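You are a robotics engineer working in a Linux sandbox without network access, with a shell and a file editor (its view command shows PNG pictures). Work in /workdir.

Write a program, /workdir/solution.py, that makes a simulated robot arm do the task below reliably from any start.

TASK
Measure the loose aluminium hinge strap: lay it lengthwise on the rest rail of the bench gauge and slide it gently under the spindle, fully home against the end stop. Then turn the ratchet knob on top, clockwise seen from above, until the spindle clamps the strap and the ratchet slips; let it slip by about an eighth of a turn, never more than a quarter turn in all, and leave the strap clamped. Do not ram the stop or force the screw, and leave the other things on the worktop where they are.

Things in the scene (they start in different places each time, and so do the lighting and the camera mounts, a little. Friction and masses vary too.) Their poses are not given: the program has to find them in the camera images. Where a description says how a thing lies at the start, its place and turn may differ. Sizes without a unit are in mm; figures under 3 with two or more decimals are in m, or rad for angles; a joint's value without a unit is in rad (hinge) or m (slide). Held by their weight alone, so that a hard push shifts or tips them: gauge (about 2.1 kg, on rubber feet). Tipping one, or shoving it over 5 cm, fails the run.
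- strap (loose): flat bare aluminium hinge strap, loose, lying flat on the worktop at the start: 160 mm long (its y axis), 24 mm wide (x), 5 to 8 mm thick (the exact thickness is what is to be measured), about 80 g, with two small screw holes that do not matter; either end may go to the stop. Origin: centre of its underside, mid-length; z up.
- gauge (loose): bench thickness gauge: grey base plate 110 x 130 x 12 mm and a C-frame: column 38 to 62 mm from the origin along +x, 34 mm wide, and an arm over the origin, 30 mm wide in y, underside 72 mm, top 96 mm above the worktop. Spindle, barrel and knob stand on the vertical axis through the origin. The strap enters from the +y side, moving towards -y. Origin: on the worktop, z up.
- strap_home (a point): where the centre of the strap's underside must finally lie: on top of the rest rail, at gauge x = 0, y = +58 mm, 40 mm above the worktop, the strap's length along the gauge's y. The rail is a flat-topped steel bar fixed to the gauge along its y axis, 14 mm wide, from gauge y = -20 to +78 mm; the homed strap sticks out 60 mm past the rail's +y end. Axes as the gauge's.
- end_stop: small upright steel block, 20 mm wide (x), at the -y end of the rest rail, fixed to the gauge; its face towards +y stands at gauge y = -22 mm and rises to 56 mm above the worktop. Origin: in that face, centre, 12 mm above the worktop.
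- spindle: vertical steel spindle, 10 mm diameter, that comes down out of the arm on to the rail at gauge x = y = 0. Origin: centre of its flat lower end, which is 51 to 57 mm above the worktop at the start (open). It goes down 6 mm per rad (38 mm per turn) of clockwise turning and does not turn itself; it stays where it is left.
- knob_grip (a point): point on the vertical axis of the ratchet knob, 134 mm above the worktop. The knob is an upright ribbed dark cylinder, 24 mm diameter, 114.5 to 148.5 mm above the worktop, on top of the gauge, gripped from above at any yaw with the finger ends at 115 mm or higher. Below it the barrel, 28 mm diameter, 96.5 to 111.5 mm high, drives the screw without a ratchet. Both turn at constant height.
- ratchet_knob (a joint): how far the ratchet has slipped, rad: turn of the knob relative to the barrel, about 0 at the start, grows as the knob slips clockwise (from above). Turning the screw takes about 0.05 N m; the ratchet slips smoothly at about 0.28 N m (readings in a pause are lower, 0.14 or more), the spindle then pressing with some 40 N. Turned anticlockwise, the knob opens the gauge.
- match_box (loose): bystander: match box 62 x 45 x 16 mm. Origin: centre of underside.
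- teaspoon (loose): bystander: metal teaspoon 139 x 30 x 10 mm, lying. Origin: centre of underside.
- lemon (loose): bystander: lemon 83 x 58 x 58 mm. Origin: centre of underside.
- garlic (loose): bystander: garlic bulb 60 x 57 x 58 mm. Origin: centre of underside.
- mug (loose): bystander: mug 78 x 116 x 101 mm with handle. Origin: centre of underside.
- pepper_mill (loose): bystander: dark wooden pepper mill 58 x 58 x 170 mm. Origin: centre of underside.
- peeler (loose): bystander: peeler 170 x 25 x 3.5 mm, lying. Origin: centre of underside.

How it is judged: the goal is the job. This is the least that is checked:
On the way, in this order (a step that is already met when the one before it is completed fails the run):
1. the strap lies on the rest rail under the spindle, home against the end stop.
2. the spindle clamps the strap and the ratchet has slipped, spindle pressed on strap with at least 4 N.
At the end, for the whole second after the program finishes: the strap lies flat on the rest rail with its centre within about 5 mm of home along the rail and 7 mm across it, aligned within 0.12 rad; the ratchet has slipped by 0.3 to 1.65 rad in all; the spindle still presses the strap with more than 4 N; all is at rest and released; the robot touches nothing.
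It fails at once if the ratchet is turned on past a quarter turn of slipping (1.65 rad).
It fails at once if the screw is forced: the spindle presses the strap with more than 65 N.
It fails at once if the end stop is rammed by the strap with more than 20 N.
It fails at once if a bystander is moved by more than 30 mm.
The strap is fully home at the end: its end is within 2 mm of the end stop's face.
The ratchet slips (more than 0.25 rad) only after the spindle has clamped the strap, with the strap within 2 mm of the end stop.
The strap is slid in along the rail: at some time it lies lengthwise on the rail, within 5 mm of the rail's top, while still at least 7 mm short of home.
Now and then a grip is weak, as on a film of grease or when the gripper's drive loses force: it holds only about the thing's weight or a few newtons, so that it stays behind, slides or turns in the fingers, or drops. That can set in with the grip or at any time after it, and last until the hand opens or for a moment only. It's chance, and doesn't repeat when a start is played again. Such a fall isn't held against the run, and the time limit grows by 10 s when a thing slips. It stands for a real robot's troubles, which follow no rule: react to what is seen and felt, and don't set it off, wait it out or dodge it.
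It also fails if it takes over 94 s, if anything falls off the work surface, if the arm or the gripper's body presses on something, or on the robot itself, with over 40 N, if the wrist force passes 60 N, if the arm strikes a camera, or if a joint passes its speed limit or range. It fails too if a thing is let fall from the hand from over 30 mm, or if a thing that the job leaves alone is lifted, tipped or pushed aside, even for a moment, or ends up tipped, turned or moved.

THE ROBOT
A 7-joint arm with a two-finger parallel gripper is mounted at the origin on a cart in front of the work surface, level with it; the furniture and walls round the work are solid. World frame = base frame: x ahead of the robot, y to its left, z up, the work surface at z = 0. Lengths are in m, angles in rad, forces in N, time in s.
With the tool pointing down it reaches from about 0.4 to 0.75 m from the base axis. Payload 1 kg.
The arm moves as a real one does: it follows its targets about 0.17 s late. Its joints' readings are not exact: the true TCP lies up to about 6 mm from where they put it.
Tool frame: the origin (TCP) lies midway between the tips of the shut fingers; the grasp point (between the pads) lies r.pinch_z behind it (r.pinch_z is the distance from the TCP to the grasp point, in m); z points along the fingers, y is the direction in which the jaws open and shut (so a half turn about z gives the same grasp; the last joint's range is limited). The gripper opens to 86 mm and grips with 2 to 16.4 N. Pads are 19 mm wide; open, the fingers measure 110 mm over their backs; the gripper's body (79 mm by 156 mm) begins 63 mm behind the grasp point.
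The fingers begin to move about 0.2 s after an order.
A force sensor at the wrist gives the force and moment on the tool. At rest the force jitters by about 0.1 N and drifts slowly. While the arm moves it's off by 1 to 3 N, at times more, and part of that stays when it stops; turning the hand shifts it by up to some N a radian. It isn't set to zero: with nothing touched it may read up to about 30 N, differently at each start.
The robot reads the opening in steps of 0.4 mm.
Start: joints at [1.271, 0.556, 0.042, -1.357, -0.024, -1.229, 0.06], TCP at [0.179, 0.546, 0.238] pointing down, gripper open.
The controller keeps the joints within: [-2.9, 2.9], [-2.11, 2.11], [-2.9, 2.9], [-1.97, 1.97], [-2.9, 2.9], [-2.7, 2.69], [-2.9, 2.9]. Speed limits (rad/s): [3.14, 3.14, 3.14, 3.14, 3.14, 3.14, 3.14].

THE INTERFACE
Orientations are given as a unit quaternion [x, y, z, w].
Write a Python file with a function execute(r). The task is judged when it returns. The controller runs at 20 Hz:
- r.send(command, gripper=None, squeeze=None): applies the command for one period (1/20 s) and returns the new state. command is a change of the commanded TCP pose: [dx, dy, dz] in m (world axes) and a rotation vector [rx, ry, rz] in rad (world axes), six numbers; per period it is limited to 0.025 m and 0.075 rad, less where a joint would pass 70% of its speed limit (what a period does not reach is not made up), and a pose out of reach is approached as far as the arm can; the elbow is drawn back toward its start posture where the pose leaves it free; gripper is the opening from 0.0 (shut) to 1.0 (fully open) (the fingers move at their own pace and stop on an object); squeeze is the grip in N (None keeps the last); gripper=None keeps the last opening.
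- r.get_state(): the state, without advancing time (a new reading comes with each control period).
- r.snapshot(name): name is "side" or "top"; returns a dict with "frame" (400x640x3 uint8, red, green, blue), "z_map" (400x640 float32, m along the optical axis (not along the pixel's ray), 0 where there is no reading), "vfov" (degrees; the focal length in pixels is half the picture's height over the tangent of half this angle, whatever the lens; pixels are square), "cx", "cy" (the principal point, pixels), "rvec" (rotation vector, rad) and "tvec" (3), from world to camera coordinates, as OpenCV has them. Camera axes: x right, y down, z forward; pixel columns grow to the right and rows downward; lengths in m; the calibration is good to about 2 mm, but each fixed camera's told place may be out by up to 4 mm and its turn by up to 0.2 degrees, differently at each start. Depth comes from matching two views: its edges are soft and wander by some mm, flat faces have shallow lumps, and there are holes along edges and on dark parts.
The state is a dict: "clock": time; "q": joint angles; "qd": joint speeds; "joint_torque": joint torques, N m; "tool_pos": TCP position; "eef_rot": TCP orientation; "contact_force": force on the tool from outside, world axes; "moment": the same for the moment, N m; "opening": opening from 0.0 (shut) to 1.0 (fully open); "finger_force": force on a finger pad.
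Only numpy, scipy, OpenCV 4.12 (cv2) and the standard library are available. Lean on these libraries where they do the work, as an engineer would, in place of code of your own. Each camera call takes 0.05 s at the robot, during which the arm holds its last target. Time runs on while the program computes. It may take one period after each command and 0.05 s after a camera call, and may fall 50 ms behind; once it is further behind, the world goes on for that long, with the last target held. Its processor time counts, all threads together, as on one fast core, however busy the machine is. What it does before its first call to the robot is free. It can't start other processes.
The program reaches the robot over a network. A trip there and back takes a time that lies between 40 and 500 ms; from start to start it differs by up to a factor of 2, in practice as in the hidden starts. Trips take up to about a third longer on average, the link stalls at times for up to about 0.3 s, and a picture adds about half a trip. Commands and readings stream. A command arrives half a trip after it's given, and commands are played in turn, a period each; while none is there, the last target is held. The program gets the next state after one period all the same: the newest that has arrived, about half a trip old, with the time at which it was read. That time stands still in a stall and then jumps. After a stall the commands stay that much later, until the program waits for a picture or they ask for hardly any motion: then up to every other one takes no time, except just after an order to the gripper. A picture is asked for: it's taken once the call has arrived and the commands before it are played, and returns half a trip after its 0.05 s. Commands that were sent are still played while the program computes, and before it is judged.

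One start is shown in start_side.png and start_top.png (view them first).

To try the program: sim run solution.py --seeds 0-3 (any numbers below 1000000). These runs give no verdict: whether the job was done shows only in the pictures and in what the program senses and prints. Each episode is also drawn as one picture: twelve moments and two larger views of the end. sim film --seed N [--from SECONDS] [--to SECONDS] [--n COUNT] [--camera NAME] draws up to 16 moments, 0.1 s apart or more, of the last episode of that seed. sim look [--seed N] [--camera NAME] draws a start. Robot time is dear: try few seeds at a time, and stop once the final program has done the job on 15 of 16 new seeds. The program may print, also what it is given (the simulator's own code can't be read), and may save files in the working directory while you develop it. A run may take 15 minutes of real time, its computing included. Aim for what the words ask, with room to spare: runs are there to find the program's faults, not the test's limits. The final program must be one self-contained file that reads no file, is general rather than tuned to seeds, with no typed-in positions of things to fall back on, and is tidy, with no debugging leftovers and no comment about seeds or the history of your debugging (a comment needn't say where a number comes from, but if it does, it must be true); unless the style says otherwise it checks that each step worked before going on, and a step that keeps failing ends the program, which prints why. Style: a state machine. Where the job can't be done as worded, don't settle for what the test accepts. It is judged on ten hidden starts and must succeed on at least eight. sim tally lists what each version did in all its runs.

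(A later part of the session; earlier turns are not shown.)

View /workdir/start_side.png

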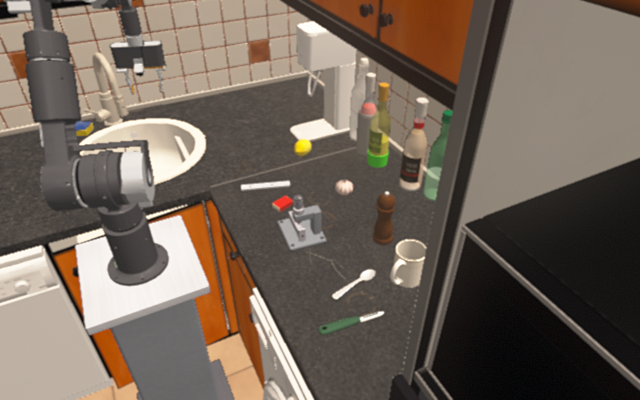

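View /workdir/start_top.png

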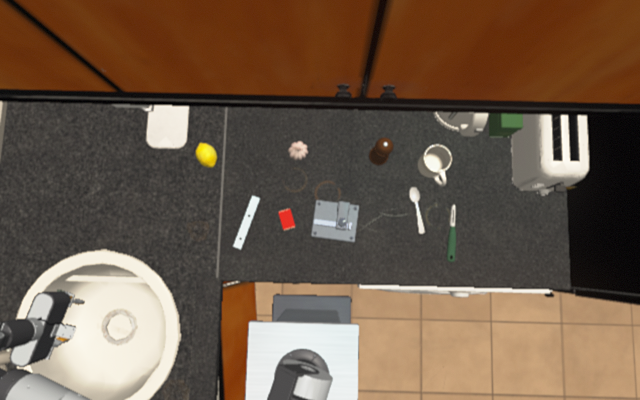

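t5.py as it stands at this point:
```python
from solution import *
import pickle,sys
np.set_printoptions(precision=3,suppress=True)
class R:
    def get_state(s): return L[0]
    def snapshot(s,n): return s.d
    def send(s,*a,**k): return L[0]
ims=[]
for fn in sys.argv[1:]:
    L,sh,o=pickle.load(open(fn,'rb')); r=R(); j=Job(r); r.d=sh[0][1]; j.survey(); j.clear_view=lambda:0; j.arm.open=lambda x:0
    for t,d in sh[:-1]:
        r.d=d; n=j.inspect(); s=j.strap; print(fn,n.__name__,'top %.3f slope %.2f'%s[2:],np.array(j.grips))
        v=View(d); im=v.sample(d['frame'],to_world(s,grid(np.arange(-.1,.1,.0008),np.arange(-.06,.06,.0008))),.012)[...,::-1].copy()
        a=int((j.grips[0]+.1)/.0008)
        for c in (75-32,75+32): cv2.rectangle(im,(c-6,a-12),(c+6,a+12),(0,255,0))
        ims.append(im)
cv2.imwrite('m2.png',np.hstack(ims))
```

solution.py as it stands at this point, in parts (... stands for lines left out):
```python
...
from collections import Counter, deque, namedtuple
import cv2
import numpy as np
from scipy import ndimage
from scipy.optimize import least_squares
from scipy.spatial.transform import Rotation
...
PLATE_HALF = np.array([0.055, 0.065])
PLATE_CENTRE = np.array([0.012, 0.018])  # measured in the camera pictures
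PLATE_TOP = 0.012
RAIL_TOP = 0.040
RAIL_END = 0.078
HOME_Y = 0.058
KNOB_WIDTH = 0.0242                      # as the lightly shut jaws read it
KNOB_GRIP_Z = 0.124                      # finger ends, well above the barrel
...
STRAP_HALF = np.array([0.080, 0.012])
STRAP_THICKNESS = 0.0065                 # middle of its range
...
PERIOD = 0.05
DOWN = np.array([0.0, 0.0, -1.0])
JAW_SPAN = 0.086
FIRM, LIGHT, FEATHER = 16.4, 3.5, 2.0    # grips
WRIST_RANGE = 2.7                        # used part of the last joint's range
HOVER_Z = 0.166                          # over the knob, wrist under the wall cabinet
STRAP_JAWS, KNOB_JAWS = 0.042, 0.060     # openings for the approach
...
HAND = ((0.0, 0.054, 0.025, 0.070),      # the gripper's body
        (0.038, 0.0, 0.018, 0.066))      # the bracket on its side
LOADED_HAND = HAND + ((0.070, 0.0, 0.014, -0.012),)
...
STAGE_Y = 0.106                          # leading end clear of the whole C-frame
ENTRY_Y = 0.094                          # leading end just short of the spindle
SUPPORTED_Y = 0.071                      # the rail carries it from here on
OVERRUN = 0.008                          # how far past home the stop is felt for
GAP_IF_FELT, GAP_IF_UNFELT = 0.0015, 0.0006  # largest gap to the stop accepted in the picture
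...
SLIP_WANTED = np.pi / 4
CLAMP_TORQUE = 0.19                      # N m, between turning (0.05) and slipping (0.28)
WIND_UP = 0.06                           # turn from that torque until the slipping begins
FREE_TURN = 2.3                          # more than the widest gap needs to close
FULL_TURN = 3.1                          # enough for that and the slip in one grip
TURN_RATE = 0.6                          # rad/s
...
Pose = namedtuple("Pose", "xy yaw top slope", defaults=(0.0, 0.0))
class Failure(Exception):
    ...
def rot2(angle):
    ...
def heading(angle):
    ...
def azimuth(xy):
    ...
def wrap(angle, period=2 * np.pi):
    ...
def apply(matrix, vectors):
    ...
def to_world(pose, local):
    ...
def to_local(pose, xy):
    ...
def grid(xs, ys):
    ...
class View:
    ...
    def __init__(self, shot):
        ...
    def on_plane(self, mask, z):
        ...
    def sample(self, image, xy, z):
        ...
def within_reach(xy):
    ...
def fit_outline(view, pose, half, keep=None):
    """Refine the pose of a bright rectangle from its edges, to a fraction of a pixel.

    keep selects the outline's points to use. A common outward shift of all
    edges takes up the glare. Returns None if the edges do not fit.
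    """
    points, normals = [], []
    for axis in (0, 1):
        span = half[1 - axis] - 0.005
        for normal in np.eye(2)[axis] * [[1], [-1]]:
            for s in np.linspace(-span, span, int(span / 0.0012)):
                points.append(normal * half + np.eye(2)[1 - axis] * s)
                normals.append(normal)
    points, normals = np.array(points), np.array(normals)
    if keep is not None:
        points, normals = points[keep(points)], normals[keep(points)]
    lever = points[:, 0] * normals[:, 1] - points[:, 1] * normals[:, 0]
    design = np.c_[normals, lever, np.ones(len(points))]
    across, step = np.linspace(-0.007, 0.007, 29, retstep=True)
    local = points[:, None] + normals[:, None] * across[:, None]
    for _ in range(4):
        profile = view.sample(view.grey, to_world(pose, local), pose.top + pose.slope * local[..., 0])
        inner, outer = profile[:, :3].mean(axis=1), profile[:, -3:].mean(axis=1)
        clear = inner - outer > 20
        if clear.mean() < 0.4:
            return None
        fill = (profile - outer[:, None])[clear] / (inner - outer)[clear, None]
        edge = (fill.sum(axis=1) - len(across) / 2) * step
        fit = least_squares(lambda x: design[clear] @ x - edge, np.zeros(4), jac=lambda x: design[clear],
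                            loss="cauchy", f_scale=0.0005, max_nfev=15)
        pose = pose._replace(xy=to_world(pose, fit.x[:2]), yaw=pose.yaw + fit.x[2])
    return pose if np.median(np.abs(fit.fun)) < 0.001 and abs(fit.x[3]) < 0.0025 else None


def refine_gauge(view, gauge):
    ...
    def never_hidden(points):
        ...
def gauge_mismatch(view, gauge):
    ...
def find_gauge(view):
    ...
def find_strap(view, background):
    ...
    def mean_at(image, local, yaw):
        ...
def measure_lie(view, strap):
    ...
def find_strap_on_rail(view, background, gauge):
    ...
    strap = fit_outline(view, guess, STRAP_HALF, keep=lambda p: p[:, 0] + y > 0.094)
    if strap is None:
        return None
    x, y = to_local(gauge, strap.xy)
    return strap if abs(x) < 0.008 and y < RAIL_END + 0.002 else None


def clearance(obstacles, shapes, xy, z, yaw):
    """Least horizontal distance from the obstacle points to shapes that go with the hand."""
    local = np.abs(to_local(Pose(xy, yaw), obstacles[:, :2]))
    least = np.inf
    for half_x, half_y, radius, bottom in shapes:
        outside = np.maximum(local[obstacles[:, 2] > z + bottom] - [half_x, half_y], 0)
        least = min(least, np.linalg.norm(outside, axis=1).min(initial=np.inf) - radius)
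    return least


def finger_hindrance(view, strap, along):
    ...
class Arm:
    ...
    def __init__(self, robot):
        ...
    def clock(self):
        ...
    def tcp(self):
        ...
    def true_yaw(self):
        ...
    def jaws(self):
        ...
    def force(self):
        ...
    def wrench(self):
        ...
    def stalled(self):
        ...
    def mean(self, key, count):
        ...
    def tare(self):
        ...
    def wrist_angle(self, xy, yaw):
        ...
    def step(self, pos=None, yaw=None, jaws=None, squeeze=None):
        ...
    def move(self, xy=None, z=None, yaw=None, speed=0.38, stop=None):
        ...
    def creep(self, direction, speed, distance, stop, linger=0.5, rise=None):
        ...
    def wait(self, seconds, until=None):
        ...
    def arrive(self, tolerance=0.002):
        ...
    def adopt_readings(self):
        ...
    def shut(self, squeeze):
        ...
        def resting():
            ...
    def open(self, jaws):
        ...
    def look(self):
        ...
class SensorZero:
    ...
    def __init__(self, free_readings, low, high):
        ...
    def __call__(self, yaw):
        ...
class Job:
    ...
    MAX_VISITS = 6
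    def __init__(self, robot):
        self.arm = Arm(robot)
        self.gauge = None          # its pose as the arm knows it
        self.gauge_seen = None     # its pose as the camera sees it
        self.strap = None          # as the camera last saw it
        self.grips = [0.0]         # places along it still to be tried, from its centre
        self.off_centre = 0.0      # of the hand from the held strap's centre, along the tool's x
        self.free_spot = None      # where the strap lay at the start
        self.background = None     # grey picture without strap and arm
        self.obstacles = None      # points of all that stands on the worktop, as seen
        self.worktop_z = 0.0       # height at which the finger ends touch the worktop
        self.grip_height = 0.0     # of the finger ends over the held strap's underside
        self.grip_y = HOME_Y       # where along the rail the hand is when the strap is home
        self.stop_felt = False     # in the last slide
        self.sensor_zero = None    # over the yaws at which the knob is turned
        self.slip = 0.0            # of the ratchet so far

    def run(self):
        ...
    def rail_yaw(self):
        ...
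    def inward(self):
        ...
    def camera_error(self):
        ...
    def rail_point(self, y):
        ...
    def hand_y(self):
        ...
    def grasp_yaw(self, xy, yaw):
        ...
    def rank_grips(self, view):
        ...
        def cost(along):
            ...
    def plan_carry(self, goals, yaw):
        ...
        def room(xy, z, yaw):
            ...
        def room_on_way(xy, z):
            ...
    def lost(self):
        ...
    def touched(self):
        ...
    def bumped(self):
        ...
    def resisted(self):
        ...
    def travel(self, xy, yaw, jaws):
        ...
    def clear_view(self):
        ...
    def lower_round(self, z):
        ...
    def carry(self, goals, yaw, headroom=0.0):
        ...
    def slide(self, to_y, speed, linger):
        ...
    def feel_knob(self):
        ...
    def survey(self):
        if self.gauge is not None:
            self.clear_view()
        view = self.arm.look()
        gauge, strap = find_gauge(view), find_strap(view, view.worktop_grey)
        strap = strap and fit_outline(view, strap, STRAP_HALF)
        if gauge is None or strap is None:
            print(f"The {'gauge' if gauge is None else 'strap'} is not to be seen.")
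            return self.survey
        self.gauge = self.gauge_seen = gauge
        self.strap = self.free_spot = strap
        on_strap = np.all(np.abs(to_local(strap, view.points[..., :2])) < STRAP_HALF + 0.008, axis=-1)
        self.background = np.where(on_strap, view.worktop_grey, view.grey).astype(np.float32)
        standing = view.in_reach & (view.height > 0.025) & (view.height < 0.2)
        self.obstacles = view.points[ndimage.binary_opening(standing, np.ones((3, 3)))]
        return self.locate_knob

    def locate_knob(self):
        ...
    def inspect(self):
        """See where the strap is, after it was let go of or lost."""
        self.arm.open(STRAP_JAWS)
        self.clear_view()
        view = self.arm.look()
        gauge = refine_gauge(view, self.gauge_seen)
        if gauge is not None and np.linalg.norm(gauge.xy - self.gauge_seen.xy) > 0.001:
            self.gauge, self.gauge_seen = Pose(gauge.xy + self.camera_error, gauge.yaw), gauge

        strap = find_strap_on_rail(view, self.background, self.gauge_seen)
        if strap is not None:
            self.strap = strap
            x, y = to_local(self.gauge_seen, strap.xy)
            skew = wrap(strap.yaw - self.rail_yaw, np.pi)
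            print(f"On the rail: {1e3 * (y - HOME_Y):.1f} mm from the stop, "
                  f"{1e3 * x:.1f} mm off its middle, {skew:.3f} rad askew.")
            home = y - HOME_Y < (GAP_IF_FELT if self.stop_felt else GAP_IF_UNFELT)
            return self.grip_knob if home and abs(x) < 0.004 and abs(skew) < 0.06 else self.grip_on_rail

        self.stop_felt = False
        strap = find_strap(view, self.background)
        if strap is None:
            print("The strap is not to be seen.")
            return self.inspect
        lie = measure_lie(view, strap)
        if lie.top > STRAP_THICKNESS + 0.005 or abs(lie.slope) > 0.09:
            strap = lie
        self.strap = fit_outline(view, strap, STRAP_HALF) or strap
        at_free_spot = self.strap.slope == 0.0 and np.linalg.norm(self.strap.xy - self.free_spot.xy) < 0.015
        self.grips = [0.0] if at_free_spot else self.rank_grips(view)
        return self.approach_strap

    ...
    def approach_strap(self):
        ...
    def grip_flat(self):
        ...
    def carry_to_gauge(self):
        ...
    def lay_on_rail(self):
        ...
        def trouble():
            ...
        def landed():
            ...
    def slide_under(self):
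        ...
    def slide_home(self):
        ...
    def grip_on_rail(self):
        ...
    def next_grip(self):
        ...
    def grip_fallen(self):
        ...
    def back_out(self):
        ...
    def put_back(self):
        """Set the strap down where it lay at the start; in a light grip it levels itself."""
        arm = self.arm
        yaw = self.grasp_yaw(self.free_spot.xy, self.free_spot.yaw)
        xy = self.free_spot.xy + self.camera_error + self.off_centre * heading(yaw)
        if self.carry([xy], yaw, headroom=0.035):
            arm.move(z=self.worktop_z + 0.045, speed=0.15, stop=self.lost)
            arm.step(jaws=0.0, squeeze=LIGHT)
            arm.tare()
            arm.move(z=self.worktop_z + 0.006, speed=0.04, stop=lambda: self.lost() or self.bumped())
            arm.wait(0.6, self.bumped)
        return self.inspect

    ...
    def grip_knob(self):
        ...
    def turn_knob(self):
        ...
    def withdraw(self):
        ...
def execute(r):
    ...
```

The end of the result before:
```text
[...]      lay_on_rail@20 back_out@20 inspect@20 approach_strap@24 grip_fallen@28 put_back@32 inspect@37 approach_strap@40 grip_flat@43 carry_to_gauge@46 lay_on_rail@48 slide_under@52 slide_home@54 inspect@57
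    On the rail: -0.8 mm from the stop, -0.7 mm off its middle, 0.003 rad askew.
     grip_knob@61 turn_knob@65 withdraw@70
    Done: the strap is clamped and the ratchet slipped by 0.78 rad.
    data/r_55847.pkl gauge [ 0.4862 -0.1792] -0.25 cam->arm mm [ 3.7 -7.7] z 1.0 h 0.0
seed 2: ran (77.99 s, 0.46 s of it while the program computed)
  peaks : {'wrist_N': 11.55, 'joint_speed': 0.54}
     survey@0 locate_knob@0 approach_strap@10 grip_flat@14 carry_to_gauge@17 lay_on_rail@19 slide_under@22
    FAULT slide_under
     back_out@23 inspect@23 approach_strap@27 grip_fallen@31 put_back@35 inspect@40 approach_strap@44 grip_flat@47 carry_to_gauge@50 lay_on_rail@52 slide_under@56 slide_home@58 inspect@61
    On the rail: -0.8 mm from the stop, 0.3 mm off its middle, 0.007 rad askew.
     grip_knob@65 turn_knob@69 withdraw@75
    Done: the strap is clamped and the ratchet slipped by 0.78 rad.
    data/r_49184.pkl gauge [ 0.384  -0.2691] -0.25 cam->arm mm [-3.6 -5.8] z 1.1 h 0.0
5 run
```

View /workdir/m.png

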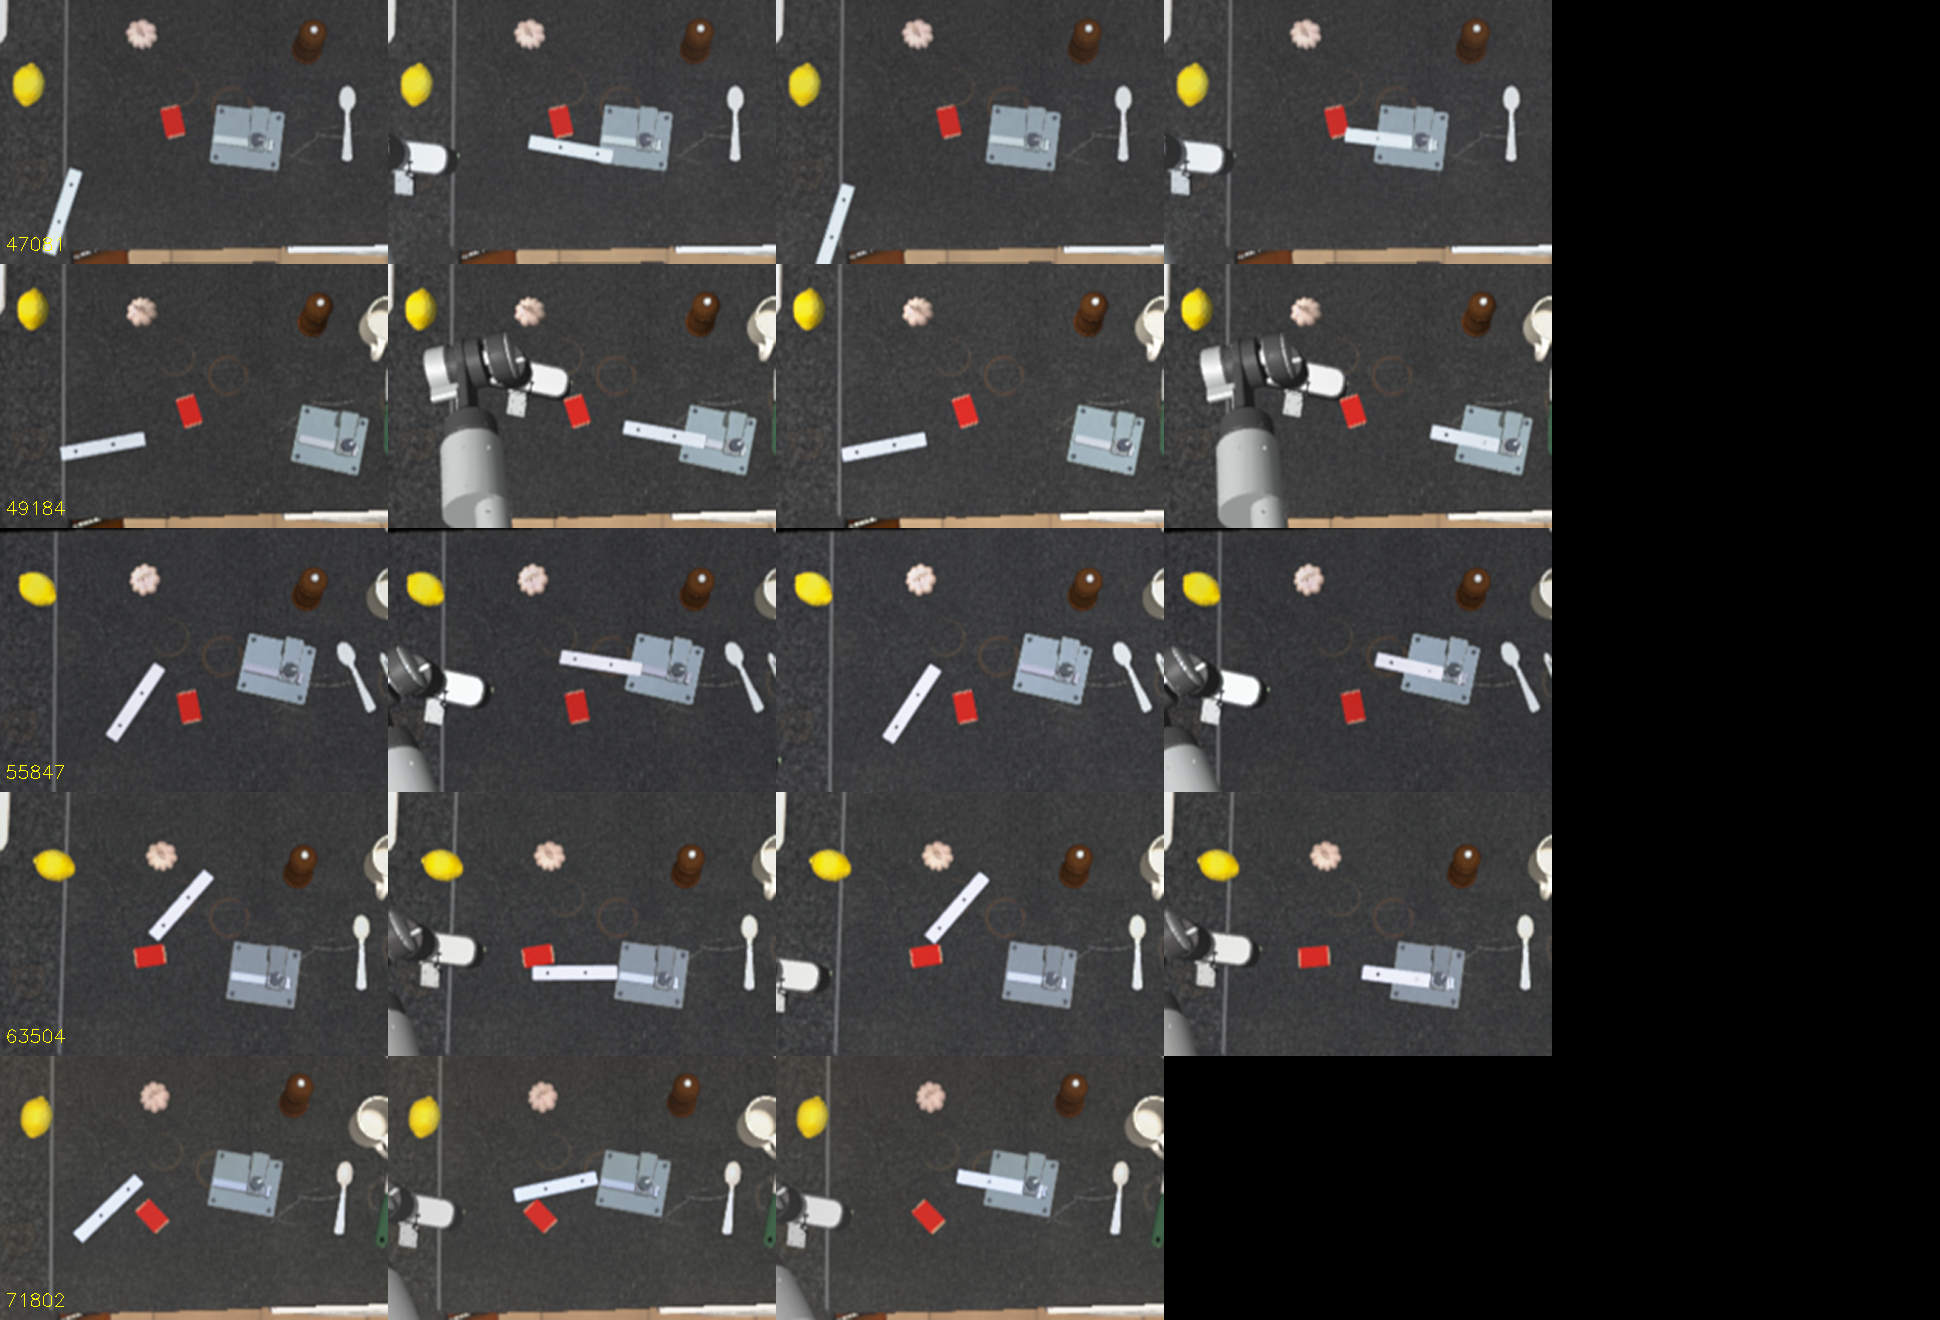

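```bash
cd /workdir; python3 t5.py data/r_47081.pkl; python3 - <<'E'
from solution import *
import pickle
np.set_printoptions(precision=1,suppress=True)
L,sh,o=pickle.load(open('data/r_47081.pkl','rb')); e=o['gauge'][0]-o['seen'][0]
for k in (0,1,2):
    v=View(sh[k][1]); s=find_strap(v,v.worktop_grey); s=fit_outline(v,s,STRAP_HALF); print(s and ((s.xy+e)*1e3,s.yaw))
for l in [l for l in L if 30<l['clock']<38][::4]: print('%.1f'%l['clock'],l['tag'],l['tool_pos']*1e3,'%.2f'%l['cyaw'],l['f'],'%.1f %.1f'%(l['opening']*86,l['finger_force']))
E
sim film --seed 13 --from 32 --to 38 --n 12
```

```text
data/r_47081.pkl approach_strap top 0.006 slope 0.00 [0.]
data/r_47081.pkl approach_strap top 0.012 slope -0.11 [0.    0.015 0.03 ]
data/r_47081.pkl approach_strap top 0.006 slope 0.00 [ 0.    -0.015  0.015]
(array([339.1, 256.6]), np.float64(2.829976291044063))
(array([451.4,  29.5]), np.float64(1.3722546916393379))
(array([310.5, 262.9]), np.float64(2.8340168269632544))
30.0 grip_fallen [445.1   3.2  12.2] -1.78 [0.2 0.3 0.2] 41.9 0.0
30.2 grip_fallen [445.1   3.2  10.8] -1.78 [ 0.1  0.1 -0.1] 41.9 0.0
30.4 grip_fallen [445.1   3.3   9.5] -1.78 [0.2 0.  0. ] 41.9 0.0
30.6 grip_fallen [445.    3.2   8.1] -1.78 [ 0.2  0.1 -0.1] 41.9 0.0
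30.8 grip_fallen [445.1   3.2   6.7] -1.78 [ 0.1 -0.1  0.2] 41.9 0.0
31.0 grip_fallen [445.1   3.2   5.3] -1.78 [ 0.2  0.1 -0. ] 41.9 0.0
31.2 grip_fallen [445.1   3.2   3.9] -1.78 [0.1 0.1 0.3] 41.9 0.0
31.4 grip_fallen [445.1   3.2   2.5] -1.78 [0.3 0.1 0.2] 41.9 0.0
31.6 grip_fallen [445.1   3.2   1.1] -1.78 [ 0.1  0.1 -0. ] 41.9 1.5
31.8 grip_fallen [445.1   3.2   1.1] -1.78 [-0.6  0.4  4.2] 41.9 2.0
32.0 grip_fallen [445.4   3.2   1.1] -1.78 [-0.7  0.5  4.5] 41.1 1.3
32.2 grip_fallen [444.6   3.5   1.2] -1.78 [3.4 0.2 1.3] 23.8 16.4
32.4 put_back [444.6   3.5   1.2] -1.78 [1.  0.4 3.7] 23.8 16.4
32.6 put_back [443.1   4.2   3.2] -1.78 [ 0.6  0.2 -0.4] 23.8 16.4
32.8 put_back [440.3   3.   19.2] -1.78 [ 0.   0.4 -1. ] 23.8 16.4
33.0 put_back [442.9   3.5  49.2] -1.78 [ 0.6  0.4 -0.5] 23.8 16.4
33.2 put_back [443.2   3.6  75.8] -1.77 [-0.   0.9 -1. ] 23.8 16.4
33.4 put_back [444.4   3.5  90. ] -1.64 [-0.2  0.1 -0.8] 23.8 16.4
33.6 put_back [442.3  12.1  94.1] -1.38 [ 0.6 -0.3 -1.1] 23.8 16.4
33.8 put_back [426.6  50.4  93.9] -1.11 [ 0.5  0.6 -1.8] 23.8 16.4
34.0 put_back [408.1  96.   94.2] -0.85 [ 0.4  0.2 -0.5] 23.8 16.4
34.2 put_back [388.9 143.4  93.9] -0.58 [ 1.4 -0.2  0.4] 23.8 16.4
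34.4 put_back [369.8 188.7  94. ] -0.36 [-0.9 -0.5 -0.4] 23.8 16.4
34.6 put_back [351.4 229.8  93.6] -0.31 [ 0.4  1.2 -0.5] 23.8 16.4
34.8 put_back [339.7 251.7  92.3] -0.31 [-0.7  1.4 -1.1] 23.8 16.4
35.0 put_back [339.9 258.5  86.9] -0.31 [-0.2  0.1  0.5] 23.8 16.4
35.2 put_back [339.7 259.6  62.9] -0.31 [-0.7  0.8 -0.3] 23.8 16.4
35.4 put_back [339.  258.4  48.8] -0.31 [ 0.1 -0.2 -0.4] 24.2 3.5
35.6 put_back [339.2 258.1  46.1] -0.31 [-0.1  0.3  0.1] 24.2 3.5
35.8 put_back [338.8 257.8  39.7] -0.31 [-0.2 -0.1  0.2] 24.2 3.5
36.0 put_back [338.6 257.6  32.7] -0.31 [-0.1 -0.2 -0.4] 24.2 3.5
36.2 put_back [338.6 257.5  23.7] -0.31 [ 0.4  0.4 -0.2] 24.2 3.5
36.3 put_back [338.5 257.5  20.1] -0.31 [-0.2  0.3  0.1] 24.2 3.5
36.6 put_back [338.2 257.6  11.1] -0.31 [ 0.3 -0.  -0.8] 24.2 3.5
36.8 put_back [338.4 257.8   8.2] -0.31 [-0.2 -0.2 -0.4] 24.2 3.5
37.0 put_back [338.4 257.9   7.5] -0.31 [ 0.   0.2 -0.4] 24.2 3.5
37.2 inspect [338.4 257.9   7.5] -0.31 [ 0.   0.1 -0.3] 24.2 3.5
37.4 inspect [338.3 257.    7.3] -0.31 [ 0.   0.1 -0.5] 24.2 3.5
37.6 inspect [338.5 256.8   7.3] -0.31 [-0.   0.3  0.4] 41.1 0.0
37.8 inspect [338.6 256.8   7.4] -0.31 [-0.2  0.2  0.3] 41.9 0.0
picture: /workdir/pics/part_1_13.png
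```

```bash
cd /workdir; cat > t6.py <<'E'
from solution import *
import pickle,sys,glob
np.set_printoptions(precision=1,suppress=True)
class R:
    def get_state(s): return L[0]
    def snapshot(s,n): return s.d
    def send(s,*a,**k): return L[0]
ims=[]
for fn in sorted(glob.glob('data/r_*')):
    L,sh,o=pickle.load(open(fn,'rb')); r=R(); j=Job(r); r.d=sh[0][1]; j.survey()
    v=View(sh[1][1]); s=find_strap(v,j.background); lie=measure_lie(v,s); f=fit_outline(v,lie,STRAP_HALF)
    print(fn,s.xy*1e3,s.yaw,lie[2:],f and (f.xy*1e3,f.yaw))
    C=to_world(f or lie,grid(np.arange(-.13,.13,.0008),np.arange(-.06,.06,.0008)))
    for im in (sh[1][1]['frame'][...,::-1],cv2.cvtColor(np.clip(abs(v.grey-j.background)*3,0,255).astype('u1'),8)):
        im=v.sample(np.ascontiguousarray(im),C,lie.top); cv2.rectangle(im,(60,62),(90,262),(0,200,0)); ims.append(im)
cv2.imwrite('m2.png',np.hstack(ims))
E
python3 t6.py
```

View /workdir/m2.png

```text
data/r_47081.pkl [456.5  37.5] 1.3962634015954636 (np.float64(0.011855848414856299), np.float64(-0.10835206080006361)) (array([450.9,   8. ]), np.float64(1.3644443054811097))
data/r_49184.pkl [ 417.5 -145.5] 1.3962634015954636 (np.float64(0.029444497329925216), np.float64(-0.2823059234659574)) (array([ 417.4, -140. ]), np.float64(1.342171534015418))
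data/r_55847.pkl [513.5 -37.5] 1.3962634015954636 (np.float64(0.025592356847845197), np.float64(-0.3054124804296133)) (array([510.9, -41. ]), np.float64(1.3458531884428442))
data/r_63504.pkl [420.5  22.5] 1.5707963267948966 (np.float64(0.009238528579921574), np.float64(-0.09776296236343965)) (array([421.5,  21. ]), np.float64(1.5759608217791041))
data/r_71802.pkl [501.5  34.5] 1.7453292519943295 (np.float64(0.0069438326691489), np.float64(-0.036714365489762826)) (array([500.1,  35.5]), np.float64(1.7558997093175523))
```

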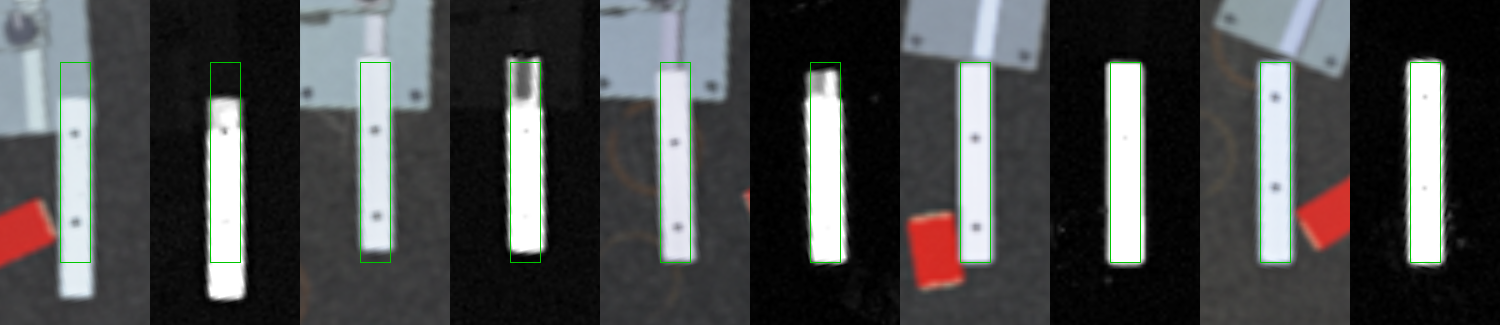

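```bash
cd /workdir; python3 - <<'E'
s=open('solution.py').read()
def rep(a,b):
    global s
    assert s.count(a)==1,(s.count(a),a); s=s.replace(a,b)
rep("""        if clear.mean() < 0.4:
            return None
""","""        if clear.mean() < 0.4 or np.abs(normals[clear]).sum(axis=0).min() < 3:
            return None  # too little is seen to fix it both lengthwise and across
""")
rep("""        self.strap = fit_outline(view, strap, STRAP_HALF) or strap
        at_free_spot = self.strap.slope == 0.0 and np.linalg.norm(self.strap.xy - self.free_spot.xy) < 0.015
        self.grips = [0.0] if at_free_spot else self.rank_grips(view)
""","""        self.strap = fit_outline(view, strap, STRAP_HALF / [np.hypot(1.0, strap.slope), 1.0]) or strap
        self.grips = self.rank_grips(view)
""")
rep('''def clearance(obstacles''','''def find_free_spot(view, gauge, strap):
    """A pose for the strap on bare worktop, with room all round, near the gauge's open side."""
    cell = 0.005
    cells = grid(np.arange(0.2, 0.8, cell), np.arange(-0.6, 0.6, cell))
    taken = (view.sample(view.things, cells, 0.0) > 0.5) | (np.abs(view.sample(view.height, cells, 0.0)) > 0.025)
    taken &= np.any(np.abs(to_local(strap, cells)) > STRAP_HALF + 0.008, axis=-1)
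    distance = ndimage.distance_transform_edt(~taken) * cell
    radius = np.linalg.norm(cells, axis=-1)
    centres = np.argwhere((radius > 0.42) & (radius < 0.60) & (to_local(gauge, cells)[..., 1] > 0.17))
    places = cells[tuple(centres.T)]
    detour = np.linalg.norm(places - to_world(gauge, [0.0, STAGE_Y]), axis=1)
    options = []
    for yaw in gauge.yaw + np.array([2, 1, 3, 0]) * np.pi / 4:
        spine = centres[:, None] + np.outer(np.linspace(-1, 1, 9), heading(yaw) * STRAP_HALF[0] / cell)
        room = ndimage.map_coordinates(distance, spine.transpose(2, 0, 1), order=0).min(axis=1)
        cost = detour + 20 * np.maximum(0.05 - room, 0.0)
        options.append((cost.min(), Pose(places[cost.argmin()], yaw)))
    return min(options, key=lambda option: option[0])[1]


def clearance(obstacles''')
rep("        self.strap = self.free_spot = strap\n","        self.strap, self.free_spot = strap, find_free_spot(view, gauge, strap)\n")
rep("# where the strap lay at the start","# where the strap can be set down")
rep("Set the strap down where it lay at the start; in","Set the strap down on the free spot; in")
open('solution.py','w').write(s)
E
python3 t6.py; cat > t7.py <<'E'
import solution
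from solution import *
import pickle,glob,time
cv2.setNumThreads(1)
ims=[]
def draw(v,im,p,half,c):
    P=to_world(p,np.array([[1,1],[1,-1],[-1,-1],[-1,1]])*half); cam=apply(v.rot,np.c_[P,[.008]*4]-v.eye); cv2.polylines(im,[(cam[:,:2]/cam[:,2:]*v.focal+v.centre).round().astype('i4')],True,c)
for fn in sorted(glob.glob('data/r_*')+glob.glob('old/r_*')+glob.glob('data/s?.pkl')):
    o=pickle.load(open(fn,'rb')); d=o[0][1] if '/s' in fn else o[1][0][1]
    v=View(d); g=find_gauge(v); s=fit_outline(v,find_strap(v,v.worktop_grey),STRAP_HALF); t=time.process_time(); f=find_free_spot(v,g,s); t=time.process_time()-t
    im=d['frame'][...,::-1].copy(); draw(v,im,f,STRAP_HALF,(0,255,0)); ims.append(im[105:300,130:450])
print(t)
while len(ims)%6: ims.append(ims[0]*0)
cv2.imwrite('m.png',np.vstack([np.hstack(ims[i:i+6]) for i in range(0,len(ims),6)]))
# colour-only test on the survey pictures, with a nominal camera and flat depth
d=dict(pickle.load(open('data/s3.pkl','rb'))[0][1]); v=View(d); d['z_map']=(-v.eye[2]/v.rays[...,2]).astype('f4')
solution.gauge_mismatch=lambda v,g:abs(g.yaw)*.02
for i,l in enumerate(l for l in open('looks.txt') if 'picture' in l):
    d['frame']=cv2.imread(l.split()[-1])[...,::-1].copy(); v=View(d); g=find_gauge(v); c=find_strap(v,v.worktop_grey); s=c and fit_outline(v,c,STRAP_HALF)
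    print(i+6,g and (g.xy.round(3),round(g.yaw,2)),s and (s.xy.round(3),(to_local(s,c.xy)*1e3).round(1)))
E
python3 t7.py
```

View /workdir/m.png

```text
data/r_47081.pkl [456.5  37.5] 1.3962634015954636 (np.float64(0.011855848414856299), np.float64(-0.10835206080006361)) None
data/r_49184.pkl [ 417.5 -145.5] 1.3962634015954636 (np.float64(0.029444497329925216), np.float64(-0.2823059234659574)) (array([ 417.4, -140. ]), np.float64(1.342171534015418))
data/r_55847.pkl [513.5 -37.5] 1.3962634015954636 (np.float64(0.025592356847845197), np.float64(-0.3054124804296133)) (array([510.9, -41. ]), np.float64(1.3458531884428442))
data/r_63504.pkl [420.5  22.5] 1.5707963267948966 (np.float64(0.009238528579921574), np.float64(-0.09776296236343965)) (array([421.5,  21. ]), np.float64(1.5759608217791041))
data/r_71802.pkl [501.5  34.5] 1.7453292519943295 (np.float64(0.0069438326691489), np.float64(-0.036714365489762826)) (array([500.1,  35.5]), np.float64(1.7558997093175523))
0.014726326999999984
6 (array([ 0.476, -0.161]), np.float64(-0.1)) (array([0.471, 0.283]), array([ 0.4, -0.1]))
7 (array([ 0.509, -0.079]), np.float64(-0.16)) (array([0.489, 0.323]), array([-0.8, -0.4]))
8 (array([ 0.518, -0.135]), np.float64(0.19)) (array([0.397, 0.166]), array([0.8, 0.9]))
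9 (array([ 0.458, -0.242]), np.float64(0.14)) (array([0.395, 0.325]), array([ 1.2, -0.5]))
10 (array([ 0.484, -0.106]), np.float64(-0.2)) (array([0.455, 0.171]), array([-2.1, -0.3]))
11 (array([ 0.418, -0.093]), np.float64(-0.3)) (array([0.509, 0.284]), array([1.5, 1.8]))
12 (array([ 0.483, -0.04 ]), np.float64(-0.23)) (array([0.527, 0.28 ]), array([-1.2, -0.6]))
13 (array([ 0.464, -0.11 ]), np.float64(-0.14)) (array([0.344, 0.257]), array([-1.4,  0.2]))
14 (array([ 0.501, -0.029]), np.float64(0.23)) (array([0.491, 0.25 ]), array([ 1.7, -0.5]))
15 (array([ 0.454, -0.064]), np.float64(-0.28)) (array([0.485, 0.124]), array([ 2., -0.]))
16 (array([ 0.494, -0.086]), np.float64(-0.1)) (array([0.367, 0.255]), array([1.6, 0.5]))
17 (array([ 0.478, -0.157]), np.float64(-0.06)) (array([0.406, 0.217]), array([0.6, 0.2]))
18 (array([ 0.401, -0.195]), np.float64(-0.26)) (array([0.484, 0.239]), array([0.6, 0.4]))
19 (array([ 0.372, -0.203]), np.float64(-0.25)) (array([0.44, 0.11]), array([-0.4, -1.1]))
20 (array([ 0.414, -0.139]), np.float64(0.02)) (array([0.502, 0.078]), array([ 1.2, -0. ]))
21 (array([ 0.437, -0.012]), np.float64(-0.28)) (array([0.542, 0.196]), array([-0.3, -1.1]))
22 (array([ 0.473, -0.14 ]), np.float64(0.07)) (array([0.565, 0.263]), array([-0.5,  0.9]))
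23 (array([ 0.484, -0.142]), np.float64(-0.27)) (array([0.495, 0.332]), array([-0.5,  0.2]))
24 (array([ 0.433, -0.252]), np.float64(-0.01)) (array([0.557, 0.195]), array([-1.9,  0.5]))
25 (array([ 0.497, -0.221]), np.float64(-0.11)) (array([0.403, 0.277]), array([0.5, 0.7]))
26 (array([ 0.484, -0.05 ]), np.float64(0.12)) (array([0.547, 0.251]), array([-0.6,  0.6]))
27 (array([ 0.54 , -0.035]), np.float64(-0.14)) (array([0.449, 0.156]), array([ 1.2, -1.4]))
28 (array([ 0.456, -0.16 ]), np.float64(-0.27)) (array([0.428, 0.131]), array([ 2.9, -0. ]))
29 (array([ 0.378, -0.14 ]), np.float64(-0.15)) (array([0.528, 0.032]), array([-0.4,  0. ]))
30 (array([ 0.451, -0.225]), np.float64(0.03)) (array([0.459, 0.145]), array([ 0.2, -0.2]))
31 (array([ 0.49 , -0.099]), np.float64(-0.03)) (array([0.427, 0.198]), array([-4.2,  0.4]))
32 (array([ 0.476, -0.177]), np.float64(-0.11)) (array([0.388, 0.36 ]), array([-1.1, -1.2]))
33 (array([ 0.507, -0.153]), np.float64(-0.15)) (array([0.488, 0.22 ]), array([ 3.8, -0.7]))
34 (array([ 0.56 , -0.143]), np.float64(0.11)) (array([0.429, 0.241]), array([-0.7, -0.8]))
35 (array([ 0.492, -0.126]), np.float64(0.25)) (array([0.448, 0.176]), array([-0.3,  0.8]))
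36 (array([ 0.414, -0.16 ]), np.float64(-0.06)) (array([0.453, 0.239]), array([-0.1, -0.4]))
37 (array([ 0.416, -0.216]), np.float64(0.09)) (array([0.517, 0.302]), array([2.4, 0.8]))
38 (array([ 0.512, -0.274]), np.float64(0.07)) (array([0.425, 0.121]), array([1.4, 0.1]))
39 (array([ 0.394, -0.234]), np.float64(-0.12)) (array([0.382, 0.267]), array([-1.7, -0.3]))
40 (array([ 0.497, -0.112]), np.float64(-0.3)) (array([0.44 , 0.177]), array([2.1, 1. ]))
41 (array([ 0.454, -0.133]), np.float64(0.18)) (array([0.543, 0.275]), array([-0.2, -0.3]))
42 (array([ 0.445, -0.183]), np.float64(0.08)) (array([0.373, 0.336]), array([0.5, 1.4]))
43 (array([ 0.505, -0.091]), np.float64(0.21)) (array([0.374, 0.191]), array([0.2, 1.2]))
44 (array([ 0.466, -0.113]), np.float64(0.28)) (array([0.357, 0.335]), array([-0.6, -0.5]))
45 (array([ 0.428, -0.067]), np.float64(0.19)) (array([0.493, 0.16 ]), array([0.2, 0.6]))
```

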